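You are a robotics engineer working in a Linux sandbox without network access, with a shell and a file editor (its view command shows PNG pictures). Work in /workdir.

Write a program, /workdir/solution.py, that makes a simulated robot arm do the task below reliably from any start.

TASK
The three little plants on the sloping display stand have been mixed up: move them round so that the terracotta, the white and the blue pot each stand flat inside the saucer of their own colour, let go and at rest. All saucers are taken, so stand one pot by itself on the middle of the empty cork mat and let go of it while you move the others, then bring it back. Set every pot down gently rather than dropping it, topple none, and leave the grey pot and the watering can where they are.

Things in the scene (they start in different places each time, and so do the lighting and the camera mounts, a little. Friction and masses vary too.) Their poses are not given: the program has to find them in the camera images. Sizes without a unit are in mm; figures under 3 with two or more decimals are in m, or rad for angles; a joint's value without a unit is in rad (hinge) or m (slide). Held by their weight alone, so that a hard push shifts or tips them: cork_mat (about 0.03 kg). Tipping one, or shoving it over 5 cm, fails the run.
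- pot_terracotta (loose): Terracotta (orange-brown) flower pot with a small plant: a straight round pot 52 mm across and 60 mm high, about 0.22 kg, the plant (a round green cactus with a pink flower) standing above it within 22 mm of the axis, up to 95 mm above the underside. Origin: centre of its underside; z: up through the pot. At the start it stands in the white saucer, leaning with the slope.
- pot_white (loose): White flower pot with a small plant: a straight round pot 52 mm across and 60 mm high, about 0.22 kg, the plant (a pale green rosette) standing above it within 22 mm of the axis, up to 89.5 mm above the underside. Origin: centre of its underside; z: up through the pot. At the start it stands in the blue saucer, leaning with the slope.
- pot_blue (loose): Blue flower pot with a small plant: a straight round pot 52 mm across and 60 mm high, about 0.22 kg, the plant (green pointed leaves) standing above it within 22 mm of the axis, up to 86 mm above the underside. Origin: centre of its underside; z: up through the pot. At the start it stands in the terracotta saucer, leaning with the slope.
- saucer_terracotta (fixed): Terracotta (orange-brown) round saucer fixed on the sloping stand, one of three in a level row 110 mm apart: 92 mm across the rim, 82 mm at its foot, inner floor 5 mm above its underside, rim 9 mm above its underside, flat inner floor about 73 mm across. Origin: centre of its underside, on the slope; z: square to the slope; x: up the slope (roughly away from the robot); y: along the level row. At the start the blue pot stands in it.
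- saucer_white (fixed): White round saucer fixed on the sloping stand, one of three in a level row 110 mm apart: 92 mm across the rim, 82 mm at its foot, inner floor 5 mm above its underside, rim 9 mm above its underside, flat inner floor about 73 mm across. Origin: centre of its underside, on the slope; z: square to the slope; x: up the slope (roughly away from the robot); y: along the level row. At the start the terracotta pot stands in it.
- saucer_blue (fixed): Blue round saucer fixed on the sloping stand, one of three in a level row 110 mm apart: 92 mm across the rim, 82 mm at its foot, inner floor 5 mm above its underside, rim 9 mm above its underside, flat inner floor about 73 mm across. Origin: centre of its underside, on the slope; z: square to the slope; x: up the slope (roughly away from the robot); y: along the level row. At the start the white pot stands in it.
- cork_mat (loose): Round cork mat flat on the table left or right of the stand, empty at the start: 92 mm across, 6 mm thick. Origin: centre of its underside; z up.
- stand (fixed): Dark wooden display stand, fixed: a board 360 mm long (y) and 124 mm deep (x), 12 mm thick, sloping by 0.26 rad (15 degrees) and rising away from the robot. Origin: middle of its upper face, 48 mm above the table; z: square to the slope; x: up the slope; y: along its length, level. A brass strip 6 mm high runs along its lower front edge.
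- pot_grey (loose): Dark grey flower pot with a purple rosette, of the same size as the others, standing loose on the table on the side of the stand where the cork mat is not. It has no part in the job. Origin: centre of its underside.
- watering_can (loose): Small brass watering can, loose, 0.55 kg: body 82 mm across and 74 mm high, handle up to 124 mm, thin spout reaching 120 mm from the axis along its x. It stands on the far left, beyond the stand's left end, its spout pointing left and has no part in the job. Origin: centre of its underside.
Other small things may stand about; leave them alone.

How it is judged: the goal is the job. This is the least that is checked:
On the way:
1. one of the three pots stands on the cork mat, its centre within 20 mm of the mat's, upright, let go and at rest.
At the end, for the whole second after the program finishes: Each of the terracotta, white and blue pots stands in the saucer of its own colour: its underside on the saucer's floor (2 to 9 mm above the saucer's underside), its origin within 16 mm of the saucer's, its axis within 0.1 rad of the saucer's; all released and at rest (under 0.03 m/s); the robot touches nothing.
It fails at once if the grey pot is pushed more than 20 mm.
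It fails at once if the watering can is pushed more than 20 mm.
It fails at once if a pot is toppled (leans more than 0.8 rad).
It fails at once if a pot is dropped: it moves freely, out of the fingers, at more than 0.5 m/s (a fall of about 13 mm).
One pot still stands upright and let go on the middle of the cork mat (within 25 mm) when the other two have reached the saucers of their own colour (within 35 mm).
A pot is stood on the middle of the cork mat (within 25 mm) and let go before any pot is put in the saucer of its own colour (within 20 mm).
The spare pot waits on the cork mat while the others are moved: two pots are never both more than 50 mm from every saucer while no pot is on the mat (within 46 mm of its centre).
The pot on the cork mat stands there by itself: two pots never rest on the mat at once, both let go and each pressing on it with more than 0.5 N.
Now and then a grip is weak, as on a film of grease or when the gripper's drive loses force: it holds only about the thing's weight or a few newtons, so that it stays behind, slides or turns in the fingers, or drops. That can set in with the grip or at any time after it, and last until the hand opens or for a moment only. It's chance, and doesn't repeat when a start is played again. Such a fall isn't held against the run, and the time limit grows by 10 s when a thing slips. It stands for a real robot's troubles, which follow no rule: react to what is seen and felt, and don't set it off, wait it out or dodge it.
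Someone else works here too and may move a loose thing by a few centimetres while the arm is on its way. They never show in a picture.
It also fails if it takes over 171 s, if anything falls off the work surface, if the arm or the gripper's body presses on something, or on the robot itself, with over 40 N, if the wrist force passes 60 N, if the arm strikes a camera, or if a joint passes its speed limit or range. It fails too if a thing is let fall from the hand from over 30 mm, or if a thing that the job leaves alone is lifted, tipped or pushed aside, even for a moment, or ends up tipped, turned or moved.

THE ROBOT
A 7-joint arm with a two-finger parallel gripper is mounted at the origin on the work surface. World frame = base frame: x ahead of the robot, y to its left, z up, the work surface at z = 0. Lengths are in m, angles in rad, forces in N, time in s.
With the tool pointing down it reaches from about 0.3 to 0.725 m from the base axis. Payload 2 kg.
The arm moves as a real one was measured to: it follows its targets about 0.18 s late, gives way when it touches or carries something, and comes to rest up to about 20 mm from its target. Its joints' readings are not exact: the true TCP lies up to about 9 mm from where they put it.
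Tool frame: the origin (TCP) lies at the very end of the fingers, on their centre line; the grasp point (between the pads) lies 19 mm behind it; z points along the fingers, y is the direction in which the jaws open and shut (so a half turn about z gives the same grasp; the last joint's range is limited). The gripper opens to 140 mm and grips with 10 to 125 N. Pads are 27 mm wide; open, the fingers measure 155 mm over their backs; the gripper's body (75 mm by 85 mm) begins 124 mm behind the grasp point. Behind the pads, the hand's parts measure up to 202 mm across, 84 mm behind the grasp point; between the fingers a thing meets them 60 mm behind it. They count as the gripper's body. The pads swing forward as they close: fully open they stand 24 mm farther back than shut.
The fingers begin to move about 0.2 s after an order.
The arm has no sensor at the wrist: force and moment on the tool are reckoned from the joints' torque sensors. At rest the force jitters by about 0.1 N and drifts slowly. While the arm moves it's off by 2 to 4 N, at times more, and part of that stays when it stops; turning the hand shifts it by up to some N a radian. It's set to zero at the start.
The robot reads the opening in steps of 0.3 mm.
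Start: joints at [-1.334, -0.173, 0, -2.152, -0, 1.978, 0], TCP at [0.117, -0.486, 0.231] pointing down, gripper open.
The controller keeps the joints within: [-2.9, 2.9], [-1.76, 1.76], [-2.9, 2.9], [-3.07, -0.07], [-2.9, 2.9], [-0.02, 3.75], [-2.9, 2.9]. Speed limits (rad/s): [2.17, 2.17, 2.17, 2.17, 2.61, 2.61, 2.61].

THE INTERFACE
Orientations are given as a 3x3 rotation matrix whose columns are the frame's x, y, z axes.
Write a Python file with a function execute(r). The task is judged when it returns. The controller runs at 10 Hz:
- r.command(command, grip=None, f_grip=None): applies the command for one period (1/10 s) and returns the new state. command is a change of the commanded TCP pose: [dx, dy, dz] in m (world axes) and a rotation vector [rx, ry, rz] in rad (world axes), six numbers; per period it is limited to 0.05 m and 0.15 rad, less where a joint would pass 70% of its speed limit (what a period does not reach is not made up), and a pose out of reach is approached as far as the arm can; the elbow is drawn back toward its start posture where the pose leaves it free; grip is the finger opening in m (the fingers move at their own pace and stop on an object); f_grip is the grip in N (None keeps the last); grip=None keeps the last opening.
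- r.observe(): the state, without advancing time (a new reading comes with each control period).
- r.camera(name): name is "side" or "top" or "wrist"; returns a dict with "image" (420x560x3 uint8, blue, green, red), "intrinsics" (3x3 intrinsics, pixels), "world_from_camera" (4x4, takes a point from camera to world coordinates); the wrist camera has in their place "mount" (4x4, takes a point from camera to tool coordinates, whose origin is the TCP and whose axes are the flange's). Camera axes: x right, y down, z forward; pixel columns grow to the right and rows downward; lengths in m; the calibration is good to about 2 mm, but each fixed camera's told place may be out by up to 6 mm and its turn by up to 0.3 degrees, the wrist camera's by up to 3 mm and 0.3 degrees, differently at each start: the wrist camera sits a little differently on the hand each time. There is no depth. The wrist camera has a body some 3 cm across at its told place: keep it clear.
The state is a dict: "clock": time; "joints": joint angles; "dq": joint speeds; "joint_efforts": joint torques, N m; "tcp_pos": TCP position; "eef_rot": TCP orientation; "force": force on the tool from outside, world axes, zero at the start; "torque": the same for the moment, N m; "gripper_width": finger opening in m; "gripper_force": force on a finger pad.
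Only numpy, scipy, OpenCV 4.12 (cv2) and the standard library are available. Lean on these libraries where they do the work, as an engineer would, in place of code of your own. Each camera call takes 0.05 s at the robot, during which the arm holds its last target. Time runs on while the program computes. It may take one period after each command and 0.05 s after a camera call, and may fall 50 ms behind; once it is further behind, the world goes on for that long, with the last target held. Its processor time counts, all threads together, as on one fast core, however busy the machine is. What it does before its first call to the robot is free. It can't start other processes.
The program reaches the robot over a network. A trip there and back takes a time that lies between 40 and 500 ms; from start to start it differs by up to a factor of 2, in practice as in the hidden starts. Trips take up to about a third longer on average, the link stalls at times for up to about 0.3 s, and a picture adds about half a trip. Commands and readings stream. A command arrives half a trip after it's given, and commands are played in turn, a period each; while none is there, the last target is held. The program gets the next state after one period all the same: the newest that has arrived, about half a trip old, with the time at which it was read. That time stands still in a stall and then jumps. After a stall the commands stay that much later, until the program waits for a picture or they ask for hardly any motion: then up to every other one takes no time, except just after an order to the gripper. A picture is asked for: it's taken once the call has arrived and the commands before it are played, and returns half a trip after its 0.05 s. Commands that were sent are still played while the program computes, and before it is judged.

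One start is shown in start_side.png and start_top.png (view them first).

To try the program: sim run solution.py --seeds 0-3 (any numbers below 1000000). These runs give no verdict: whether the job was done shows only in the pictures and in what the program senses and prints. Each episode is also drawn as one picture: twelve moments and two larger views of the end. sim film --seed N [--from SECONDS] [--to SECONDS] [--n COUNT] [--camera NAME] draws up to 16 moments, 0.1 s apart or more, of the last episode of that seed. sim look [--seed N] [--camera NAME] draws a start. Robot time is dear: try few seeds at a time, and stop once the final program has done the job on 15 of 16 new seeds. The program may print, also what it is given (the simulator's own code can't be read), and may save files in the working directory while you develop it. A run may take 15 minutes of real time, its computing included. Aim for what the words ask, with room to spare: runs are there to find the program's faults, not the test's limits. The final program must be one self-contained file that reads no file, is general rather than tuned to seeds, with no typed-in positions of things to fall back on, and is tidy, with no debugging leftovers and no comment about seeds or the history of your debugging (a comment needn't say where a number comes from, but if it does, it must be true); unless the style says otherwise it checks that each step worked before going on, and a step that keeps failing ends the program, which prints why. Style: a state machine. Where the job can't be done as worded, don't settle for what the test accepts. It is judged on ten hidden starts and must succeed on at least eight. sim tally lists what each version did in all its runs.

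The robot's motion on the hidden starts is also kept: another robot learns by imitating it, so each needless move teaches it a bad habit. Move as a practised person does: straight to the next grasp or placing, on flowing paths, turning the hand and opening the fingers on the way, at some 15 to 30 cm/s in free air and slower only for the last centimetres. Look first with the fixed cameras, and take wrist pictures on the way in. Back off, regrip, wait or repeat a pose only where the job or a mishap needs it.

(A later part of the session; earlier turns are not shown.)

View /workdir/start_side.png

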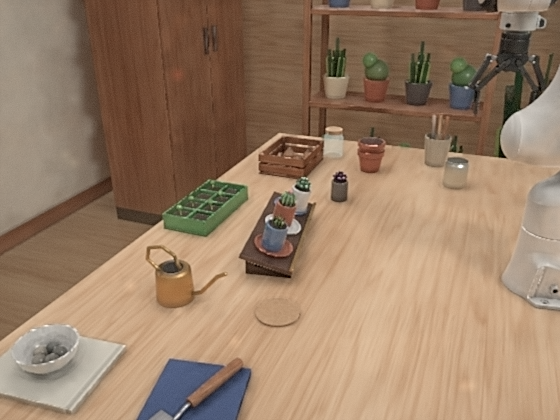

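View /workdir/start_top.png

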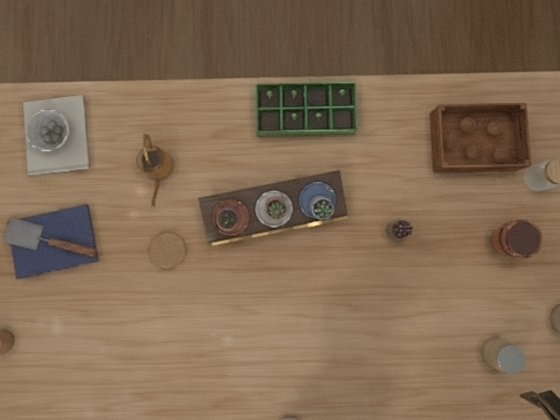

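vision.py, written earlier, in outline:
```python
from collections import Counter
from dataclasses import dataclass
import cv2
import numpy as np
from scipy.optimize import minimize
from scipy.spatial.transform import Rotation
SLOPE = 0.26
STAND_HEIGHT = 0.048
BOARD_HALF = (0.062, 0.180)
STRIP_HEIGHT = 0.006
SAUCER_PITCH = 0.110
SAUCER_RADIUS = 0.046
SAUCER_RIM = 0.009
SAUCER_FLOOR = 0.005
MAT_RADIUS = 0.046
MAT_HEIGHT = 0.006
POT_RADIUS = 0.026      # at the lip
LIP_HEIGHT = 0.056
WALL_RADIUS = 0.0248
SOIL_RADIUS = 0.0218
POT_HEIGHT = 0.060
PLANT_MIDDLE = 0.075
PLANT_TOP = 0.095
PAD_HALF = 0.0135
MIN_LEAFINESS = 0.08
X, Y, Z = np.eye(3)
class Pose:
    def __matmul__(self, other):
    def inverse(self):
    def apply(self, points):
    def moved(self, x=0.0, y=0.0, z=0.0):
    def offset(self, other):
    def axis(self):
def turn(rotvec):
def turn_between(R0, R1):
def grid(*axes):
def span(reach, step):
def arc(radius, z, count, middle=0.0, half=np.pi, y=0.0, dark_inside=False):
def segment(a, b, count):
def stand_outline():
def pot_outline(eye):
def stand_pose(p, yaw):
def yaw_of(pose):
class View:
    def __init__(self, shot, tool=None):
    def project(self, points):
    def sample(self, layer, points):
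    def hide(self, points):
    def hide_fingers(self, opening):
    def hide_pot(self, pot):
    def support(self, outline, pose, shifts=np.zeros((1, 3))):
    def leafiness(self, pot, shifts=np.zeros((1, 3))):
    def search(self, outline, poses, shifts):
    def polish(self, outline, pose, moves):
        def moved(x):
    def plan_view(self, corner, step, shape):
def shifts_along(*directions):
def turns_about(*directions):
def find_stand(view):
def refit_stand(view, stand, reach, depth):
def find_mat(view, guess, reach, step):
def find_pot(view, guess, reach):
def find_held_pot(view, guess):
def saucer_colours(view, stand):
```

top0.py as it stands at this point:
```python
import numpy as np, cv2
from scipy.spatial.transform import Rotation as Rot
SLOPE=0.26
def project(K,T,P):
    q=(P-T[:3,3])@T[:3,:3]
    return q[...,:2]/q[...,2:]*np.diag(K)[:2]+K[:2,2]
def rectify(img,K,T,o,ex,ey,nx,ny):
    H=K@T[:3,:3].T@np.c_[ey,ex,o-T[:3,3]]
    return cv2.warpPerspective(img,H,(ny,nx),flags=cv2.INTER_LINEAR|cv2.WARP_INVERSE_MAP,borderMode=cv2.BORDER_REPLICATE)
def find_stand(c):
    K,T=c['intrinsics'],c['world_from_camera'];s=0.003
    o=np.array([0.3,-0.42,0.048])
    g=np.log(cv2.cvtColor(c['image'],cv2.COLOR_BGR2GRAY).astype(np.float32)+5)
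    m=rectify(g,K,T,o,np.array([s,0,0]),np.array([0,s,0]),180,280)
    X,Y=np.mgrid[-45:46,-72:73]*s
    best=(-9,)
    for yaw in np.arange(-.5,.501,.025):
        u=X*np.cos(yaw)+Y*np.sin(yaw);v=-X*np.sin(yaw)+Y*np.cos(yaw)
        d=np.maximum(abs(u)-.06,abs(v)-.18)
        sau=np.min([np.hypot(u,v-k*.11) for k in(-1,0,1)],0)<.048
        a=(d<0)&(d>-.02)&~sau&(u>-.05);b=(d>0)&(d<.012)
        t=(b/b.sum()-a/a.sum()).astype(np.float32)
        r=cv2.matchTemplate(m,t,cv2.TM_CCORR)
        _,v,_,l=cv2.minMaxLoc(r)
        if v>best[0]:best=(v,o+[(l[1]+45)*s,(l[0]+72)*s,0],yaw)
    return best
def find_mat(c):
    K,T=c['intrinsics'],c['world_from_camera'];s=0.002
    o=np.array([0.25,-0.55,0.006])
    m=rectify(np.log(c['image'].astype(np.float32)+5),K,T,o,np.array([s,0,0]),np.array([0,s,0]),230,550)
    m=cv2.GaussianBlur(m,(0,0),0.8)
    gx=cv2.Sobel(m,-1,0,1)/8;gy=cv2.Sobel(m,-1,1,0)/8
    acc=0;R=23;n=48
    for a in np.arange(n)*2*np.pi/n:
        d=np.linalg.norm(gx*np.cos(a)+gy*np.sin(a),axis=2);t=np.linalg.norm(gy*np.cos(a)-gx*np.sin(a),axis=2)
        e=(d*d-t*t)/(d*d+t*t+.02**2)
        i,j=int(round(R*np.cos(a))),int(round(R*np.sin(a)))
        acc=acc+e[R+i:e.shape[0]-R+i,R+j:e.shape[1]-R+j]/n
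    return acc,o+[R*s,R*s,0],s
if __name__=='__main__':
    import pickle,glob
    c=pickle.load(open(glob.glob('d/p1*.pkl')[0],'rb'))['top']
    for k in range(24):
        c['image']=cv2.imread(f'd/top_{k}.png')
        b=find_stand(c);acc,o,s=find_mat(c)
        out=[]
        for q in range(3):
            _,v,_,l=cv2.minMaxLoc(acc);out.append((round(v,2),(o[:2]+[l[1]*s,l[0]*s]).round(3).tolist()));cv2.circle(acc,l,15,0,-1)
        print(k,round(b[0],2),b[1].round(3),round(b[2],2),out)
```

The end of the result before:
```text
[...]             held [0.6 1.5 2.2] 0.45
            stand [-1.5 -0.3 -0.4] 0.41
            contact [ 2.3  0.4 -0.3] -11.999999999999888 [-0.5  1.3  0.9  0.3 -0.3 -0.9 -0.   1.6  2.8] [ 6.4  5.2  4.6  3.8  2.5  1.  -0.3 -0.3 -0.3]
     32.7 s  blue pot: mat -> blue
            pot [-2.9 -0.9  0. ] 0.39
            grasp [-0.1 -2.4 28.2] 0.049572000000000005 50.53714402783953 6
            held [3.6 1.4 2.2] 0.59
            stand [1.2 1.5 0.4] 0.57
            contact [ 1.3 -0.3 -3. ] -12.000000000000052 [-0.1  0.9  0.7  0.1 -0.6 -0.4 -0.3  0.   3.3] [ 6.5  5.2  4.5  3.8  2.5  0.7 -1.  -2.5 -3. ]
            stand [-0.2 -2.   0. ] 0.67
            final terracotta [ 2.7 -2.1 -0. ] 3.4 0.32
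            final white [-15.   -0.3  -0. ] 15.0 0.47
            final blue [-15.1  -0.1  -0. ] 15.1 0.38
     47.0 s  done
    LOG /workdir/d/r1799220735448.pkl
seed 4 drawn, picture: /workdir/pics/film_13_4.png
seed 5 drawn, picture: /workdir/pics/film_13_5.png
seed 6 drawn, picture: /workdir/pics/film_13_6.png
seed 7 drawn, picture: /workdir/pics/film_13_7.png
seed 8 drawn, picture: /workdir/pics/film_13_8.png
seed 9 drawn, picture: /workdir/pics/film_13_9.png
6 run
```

```bash
cd /workdir; cat > t10.py <<'E'
from vision import *
import pickle,glob
np.set_printoptions(precision=2,suppress=True,linewidth=200)
def two(v,ol,g,sh):
    s=v.support(ol,g,sh);b=s.argmax();return np.array([s[b],s[np.linalg.norm(sh-sh[b],axis=1)>.012].max()])
c=pickle.load(open(glob.glob('d/p1*.pkl')[0],'rb'))['top']
for k in range(24):
    c['image']=cv2.imread(f'd/top_{k}.png');v=View(c);st,q=find_stand(v);m,qm=find_mat_beside(v,st)
    sh=grid(span(0.18, 0.003) - 0.08, np.r_[-0.45:-0.2:0.003, 0.2:0.45:0.003], [0]);lv=Pose(np.r_[st.p[:2], MAT_HEIGHT], turn(yaw_of(st) * Z))
    ring = arc(SAUCER_RADIUS - 0.007, SAUCER_RIM, 32, half=2.0)[:, :3]
    b,_,r=np.median(v.sample(v.log,np.array([st.moved(y=k*.11).apply(ring) for k in(-1,0,1)])),axis=1).T
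    print(k,round(q,2),m.p[:2],(m.p-st.p)[:2],round(qm,2),two(v,arc(.046,0,32),lv,sh),np.sort(r-b))
for fn in sorted(glob.glob('d/r*')):
    C=[e for e in pickle.load(open(fn,'rb')) if e[0]=='cam'];v=View(C[0][2])
    st,_=find_stand(v);mat,_=find_mat_beside(v,st);o=''
    for i,(_,_,c,s) in enumerate(C[1:]):
        v=View(c,Pose(s['tcp_pos'],s['eef_rot']));v.hide_fingers(s['gripper_width'])
        if s['gripper_width']<.06:
            g=v.tool@Pose(Z*.029,np.diag([1.,-1,-1]));p,q=find_held_pot(v,g);sc=[]
            for t in span(.3,.1):
                rim=g.moved(z=.06);sc.append(find_held_pot(v,Pose(rim.p,turn(t*g.R[:,1])@g.R).moved(z=-.06))[1])
            o+='\n     tilt '+str(np.array(sc)-sc[3])+' %.2f'%q
            v.hide_pot(p)
            if i==1:print(fn,two(v,arc(.046,0,64),mat,grid(span(.06,.0015),span(.06,.0015),[0])),end='')
    print(o)
E
OMP_NUM_THREADS=1 python3 t10.py
```

```text
0 0.74 [0.54 0.32] [-0.06  0.33] 0.49 [0.47 0.4 ] [-0.26  0.09  0.51]
1 0.53 [0.49 0.29] [-0.1   0.27] 0.48 [0.45 0.36] [-0.24  0.11  0.53]
2 0.5 [0.51 0.32] [-0.07  0.32] 0.51 [0.47 0.24] [-0.27  0.07  0.5 ]
3 0.48 [ 0.5  -0.35] [-0.08 -0.3 ] 0.7 [0.69 0.3 ] [-0.2   0.12  0.48]
4 0.51 [ 0.49 -0.31] [-0.13 -0.29] 0.49 [0.48 0.34] [-0.24  0.08  0.53]
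5 0.59 [0.54 0.32] [-0.09  0.3 ] 0.51 [0.48 0.35] [-0.28  0.07  0.55]
6 0.59 [0.46 0.32] [-0.13  0.33] 0.46 [0.43 0.31] [-0.17  0.12  0.5 ]
7 0.71 [0.5 0.3] [-0.1   0.31] 0.48 [0.45 0.29] [-0.27  0.09  0.54]
8 0.61 [0.5  0.31] [-0.08  0.28] 0.42 [0.4  0.35] [-0.23  0.09  0.54]
9 0.54 [ 0.47 -0.32] [-0.15 -0.3 ] 0.51 [0.5  0.36] [-0.19  0.09  0.49]
10 0.48 [0.55 0.3 ] [-0.1   0.31] 0.49 [0.47 0.4 ] [-0.18  0.09  0.47]
11 0.49 [ 0.48 -0.34] [-0.08 -0.32] 0.68 [0.62 0.34] [-0.21  0.09  0.48]
12 0.53 [ 0.47 -0.28] [-0.1  -0.31] 0.48 [0.45 0.3 ] [-0.33  0.06  0.47]
13 0.48 [ 0.48 -0.3 ] [-0.14 -0.32] 0.39 [0.37 0.27] [-0.19  0.07  0.43]
14 0.55 [0.49 0.32] [-0.14  0.33] 0.47 [0.48 0.3 ] [-0.25  0.07  0.54]
15 0.49 [ 0.53 -0.33] [-0.09 -0.33] 0.46 [0.46 0.29] [-0.17  0.11  0.43]
16 0.45 [ 0.5  -0.34] [-0.09 -0.32] 0.4 [0.4  0.32] [-0.29  0.09  0.45]
17 0.56 [ 0.53 -0.33] [-0.1  -0.29] 0.42 [0.4 0.3] [-0.19  0.08  0.48]
18 0.49 [0.52 0.29] [-0.09  0.29] 0.47 [0.43 0.29] [-0.26  0.06  0.5 ]
19 0.54 [0.49 0.33] [-0.09  0.3 ] 0.47 [0.48 0.29] [-0.21  0.1   0.49]
20 0.56 [ 0.48 -0.31] [-0.11 -0.31] 0.48 [0.45 0.34] [-0.26  0.06  0.47]
21 0.68 [ 0.52 -0.31] [-0.09 -0.33] 0.48 [0.49 0.41] [-0.19  0.12  0.49]
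22 0.62 [ 0.5  -0.33] [-0.08 -0.29] 0.47 [0.46 0.37] [-0.26  0.07  0.54]
23 0.47 [ 0.53 -0.29] [-0.09 -0.29] 0.43 [0.41 0.26] [-0.23  0.06  0.52]
d/r1799220029083.pkl [0.36 0.19]
     tilt [-0.08 -0.01 -0.04  0.   -0.17 -0.31 -0.31] 0.60
     tilt [-0.18 -0.03 -0.09  0.   -0.17 -0.25 -0.2 ] 0.56
     tilt [-0.06 -0.06 -0.06  0.   -0.12 -0.11 -0.11] 0.46
     tilt [-0.13 -0.12 -0.09  0.   -0.11 -0.18 -0.2 ] 0.58
d/r1799220034526.pkl [0.39 0.18]
     tilt [-0.12  0.03 -0.04  0.   -0.22 -0.26 -0.28] 0.59
     tilt [-0.17 -0.03 -0.04  0.   -0.15 -0.12 -0.17] 0.54
     tilt [-0.02 -0.1  -0.08  0.   -0.1  -0.14 -0.17] 0.48
     tilt [ 0.03  0.09 -0.    0.   -0.03 -0.04 -0.14] 0.53
d/r1799220036223.pkl [0.42 0.17]
     tilt [-0.12 -0.   -0.06  0.   -0.13 -0.15 -0.24] 0.50
     tilt [-0.12 -0.08 -0.03  0.   -0.14 -0.2  -0.25] 0.57
     tilt [-0.05  0.05  0.02  0.   -0.09 -0.08 -0.08] 0.45
     tilt [-0.01 -0.03 -0.03  0.   -0.08 -0.03 -0.09] 0.46
d/r1799220040081.pkl [0.48 0.15]
     tilt [-0.06 -0.06 -0.1   0.   -0.21 -0.25 -0.24] 0.51
     tilt [-0.1  -0.09 -0.07  0.   -0.13 -0.16 -0.18] 0.49
     tilt [ 0.03  0.01 -0.05  0.   -0.12 -0.16 -0.18] 0.58
     tilt [-0.09 -0.   -0.09  0.   -0.1  -0.1  -0.12] 0.46
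d/r1799220587906.pkl [0.39 0.2 ]
     tilt [-0.14 -0.01 -0.01  0.   -0.12 -0.26 -0.31] 0.57
     tilt [-0.09 -0.02 -0.1   0.   -0.17 -0.17 -0.14] 0.58
     tilt [-0.07 -0.06 -0.05  0.   -0.02 -0.07 -0.05] 0.44
     tilt [-0.09 -0.02 -0.02  0.   -0.09 -0.17 -0.1 ] 0.51
d/r1799220591404.pkl [0.34 0.29]
     tilt [-0.13 -0.1  -0.09  0.   -0.22 -0.2  -0.21] 0.47
     tilt [-0.15 -0.07 -0.04  0.   -0.14 -0.16 -0.16] 0.53
     tilt [-0.01 -0.   -0.12  0.   -0.09 -0.2  -0.19] 0.45
     tilt [-0.1  -0.04 -0.06  0.   -0.06 -0.1  -0.06] 0.39
d/r1799220593086.pkl [0.29 0.16]
     tilt [-0.09 -0.12 -0.09  0.   -0.22 -0.18 -0.19] 0.45
     tilt [-0.2  -0.11 -0.1   0.   -0.2  -0.17 -0.22] 0.58
     tilt [-0.05 -0.01 -0.12  0.   -0.06 -0.15 -0.2 ] 0.42
     tilt [-0.09  0.02 -0.03  0.   -0.09 -0.12 -0.05] 0.35
d/r1799220606591.pkl [0.38 0.16]
     tilt [-0.16 -0.11 -0.13  0.   -0.18 -0.18 -0.2 ] 0.48
     tilt [-0.11 -0.07 -0.03  0.   -0.16 -0.16 -0.17] 0.55
     tilt [-0.09 -0.07 -0.07  0.   -0.16 -0.16 -0.11] 0.52
     tilt [-0.07  0.   -0.03  0.   -0.06 -0.03 -0.04] 0.41
d/r1799220727144.pkl [0.55 0.16]
     tilt [ 0.02  0.12  0.12  0.   -0.03 -0.09 -0.13] 0.40
     tilt [-0.06 -0.07 -0.06  0.   -0.17 -0.12 -0.14] 0.48
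     tilt [ 0.05  0.01  0.01  0.   -0.06 -0.03 -0.03] 0.37
     tilt [ 0.09  0.07  0.08  0.    0.06 -0.02 -0.04] 0.34
d/r1799220735448.pkl [0.49 0.18]
     tilt [-0.14 -0.07 -0.1   0.   -0.26 -0.32 -0.33] 0.63
     tilt [-0.07 -0.04 -0.06  0.   -0.11 -0.12 -0.04] 0.43
     tilt [-0.09 -0.06 -0.1   0.   -0.09 -0.06 -0.06] 0.45
     tilt [-0.16 -0.14 -0.13  0.   -0.2  -0.24 -0.25] 0.60
```

```bash
cd /workdir; cat > t11.py <<'E'
from vision import *
import pickle,glob
np.set_printoptions(precision=3,suppress=True,linewidth=200)
def io(v,m):
    vis=lambda P:v.sample(v.edges,P)[0,:,2]>.9
    a=m.apply(arc(.040,0,64)[:,:3]);b=m.apply(arc(.056,0,64)[:,:3]);ok=vis(a)&vis(b)
    d=np.median((v.sample(v.log,a)-v.sample(v.log,b))[0][ok],0)
    disc=m.apply(np.vstack([arc(r,0,n)[:,:3] for r,n in((.01,6),(.024,12),(.038,18))]));s=v.sample(v.log,disc)[0][vis(disc)]
    return np.array([d.mean(),d[2]-d[1],d[1]-d[0],s.mean(1).std()])
c=pickle.load(open(glob.glob('d/p1*.pkl')[0],'rb'))['top']
for k in range(24):
    c['image']=cv2.imread(f'd/top_{k}.png');v=View(c);st,q=find_stand(v);m,qm=find_mat_beside(v,st)
    sh=grid(span(0.18, 0.003) - 0.08, np.r_[-0.45:-0.2:0.003, 0.2:0.45:0.003], [0]);lv=Pose(np.r_[st.p[:2], MAT_HEIGHT], turn(yaw_of(st) * Z))
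    s=v.support(arc(.046,0,32),lv,sh);s[np.linalg.norm(lv.p+sh-m.p,axis=1)<.015]=0
    print(k,io(v,m),io(v,Pose(lv.p+sh[s.argmax()],lv.R)))
I=[]
for fn in sorted(glob.glob('d/r*')):
    C=[e for e in pickle.load(open(fn,'rb')) if e[0]=='cam'];v=View(C[0][2])
    st,_=find_stand(v);mat,_=find_mat_beside(v,st);_,_,c,s=C[2]
    v=View(c,Pose(s['tcp_pos'],s['eef_rot']));v.hide_fingers(s['gripper_width'])
    g=v.tool@Pose(Z*.029,np.diag([1.,-1,-1]));p,q=find_held_pot(v,g);v.hide_pot(p)
    m,q=find_mat(v,mat,.06,.0015);print(fn,q,io(v,m))
    im=cv2.resize(c['image'],None,fx=2,fy=2,interpolation=cv2.INTER_CUBIC)
    for u in v.project(m.apply(arc(.046,0,20)[:,:3])):cv2.circle(im,tuple(np.round(u*2+.5).astype(int)),1,(0,255,0),-1)
    I.append(im[180:660,370:770])
cv2.imwrite('d/m.png',np.vstack([np.hstack(I[:5]),np.hstack(I[5:10])]))
E
OMP_NUM_THREADS=1 python3 t11.py
```

View /workdir/d/m.png

```text
0 [-0.113  0.01   0.019  0.017] [-0.079 -0.008 -0.008  0.272]
1 [-0.1    0.047  0.008  0.016] [-0.129  0.043  0.018  0.064]
2 [-0.14   0.04   0.007  0.018] [ 0.011 -0.002 -0.002  0.047]
3 [-0.279  0.064  0.018  0.018] [-0.057 -0.002 -0.005  0.326]
4 [-0.19   0.033  0.026  0.018] [-0.228  0.046  0.065  0.167]
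5 [-0.089  0.052  0.027  0.014] [-0.295  0.089  0.129  0.269]
6 [-0.111  0.008  0.026  0.02 ] [-0.071  0.004  0.01   0.054]
7 [-0.091  0.012 -0.01   0.018] [-0.163  0.031 -0.004  0.113]
8 [-0.132  0.011  0.03   0.017] [-0.098  0.009  0.007  0.291]
9 [-0.023  0.02   0.034  0.024] [-0.291  0.058  0.076  0.164]
10 [-0.025 -0.005  0.007  0.015] [-0.174  0.039  0.031  0.161]
11 [-0.258  0.03   0.031  0.015] [-0.083  0.    -0.009  0.3  ]
12 [ 0.046  0.043 -0.004  0.015] [ 0.075 -0.016 -0.023  0.029]
13 [-0.094  0.028  0.018  0.031] [ 0.041 -0.011 -0.008  0.063]
14 [-0.034  0.034  0.01   0.026] [-0.026  0.029  0.008  0.053]
15 [-0.087  0.051  0.016  0.01 ] [-0.221  0.01   0.004  0.229]
16 [-0.063  0.027 -0.025  0.014] [ 0.079 -0.022 -0.007  0.032]
17 [-0.066  0.049  0.021  0.019] [-0.081  0.01   0.004  0.215]
18 [-0.055  0.037 -0.014  0.02 ] [-0.081  0.024 -0.012  0.033]
19 [-0.11   0.012  0.012  0.018] [-0.11   0.007 -0.009  0.292]
20 [-0.059  0.031 -0.009  0.015] [-0.081  0.    -0.001  0.265]
21 [-0.043  0.018  0.018  0.032] [-0.21   0.064  0.077  0.142]
22 [-0.106  0.028  0.023  0.047] [ 0.042 -0.013 -0.007  0.031]
23 [-0.095  0.024  0.024  0.018] [-0.051 -0.003 -0.003  0.269]
d/r1799220029083.pkl 0.3751976702752305 [-0.246  0.067  0.011  0.044]
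d/r1799220034526.pkl 0.39090511797696625 [-0.137  0.018  0.02   0.039]
d/r1799220036223.pkl 0.4319938778821396 [-0.142  0.033  0.009  0.031]
d/r1799220040081.pkl 0.5352750082446938 [-0.073  0.042  0.003  0.031]
d/r1799220587906.pkl 0.40295449700667274 [-0.107  0.018 -0.006  0.032]
d/r1799220591404.pkl 0.3826934496848467 [-0.142  0.007  0.021  0.039]
d/r1799220593086.pkl 0.292540300424649 [-0.088  0.064  0.032  0.073]
d/r1799220606591.pkl 0.43099642349998246 [-0.198  0.046  0.023  0.057]
d/r1799220727144.pkl 0.5975968954026338 [-0.078  0.003  0.025  0.023]
d/r1799220735448.pkl 0.6067152811073812 [0.02  0.009 0.021 0.037]
```

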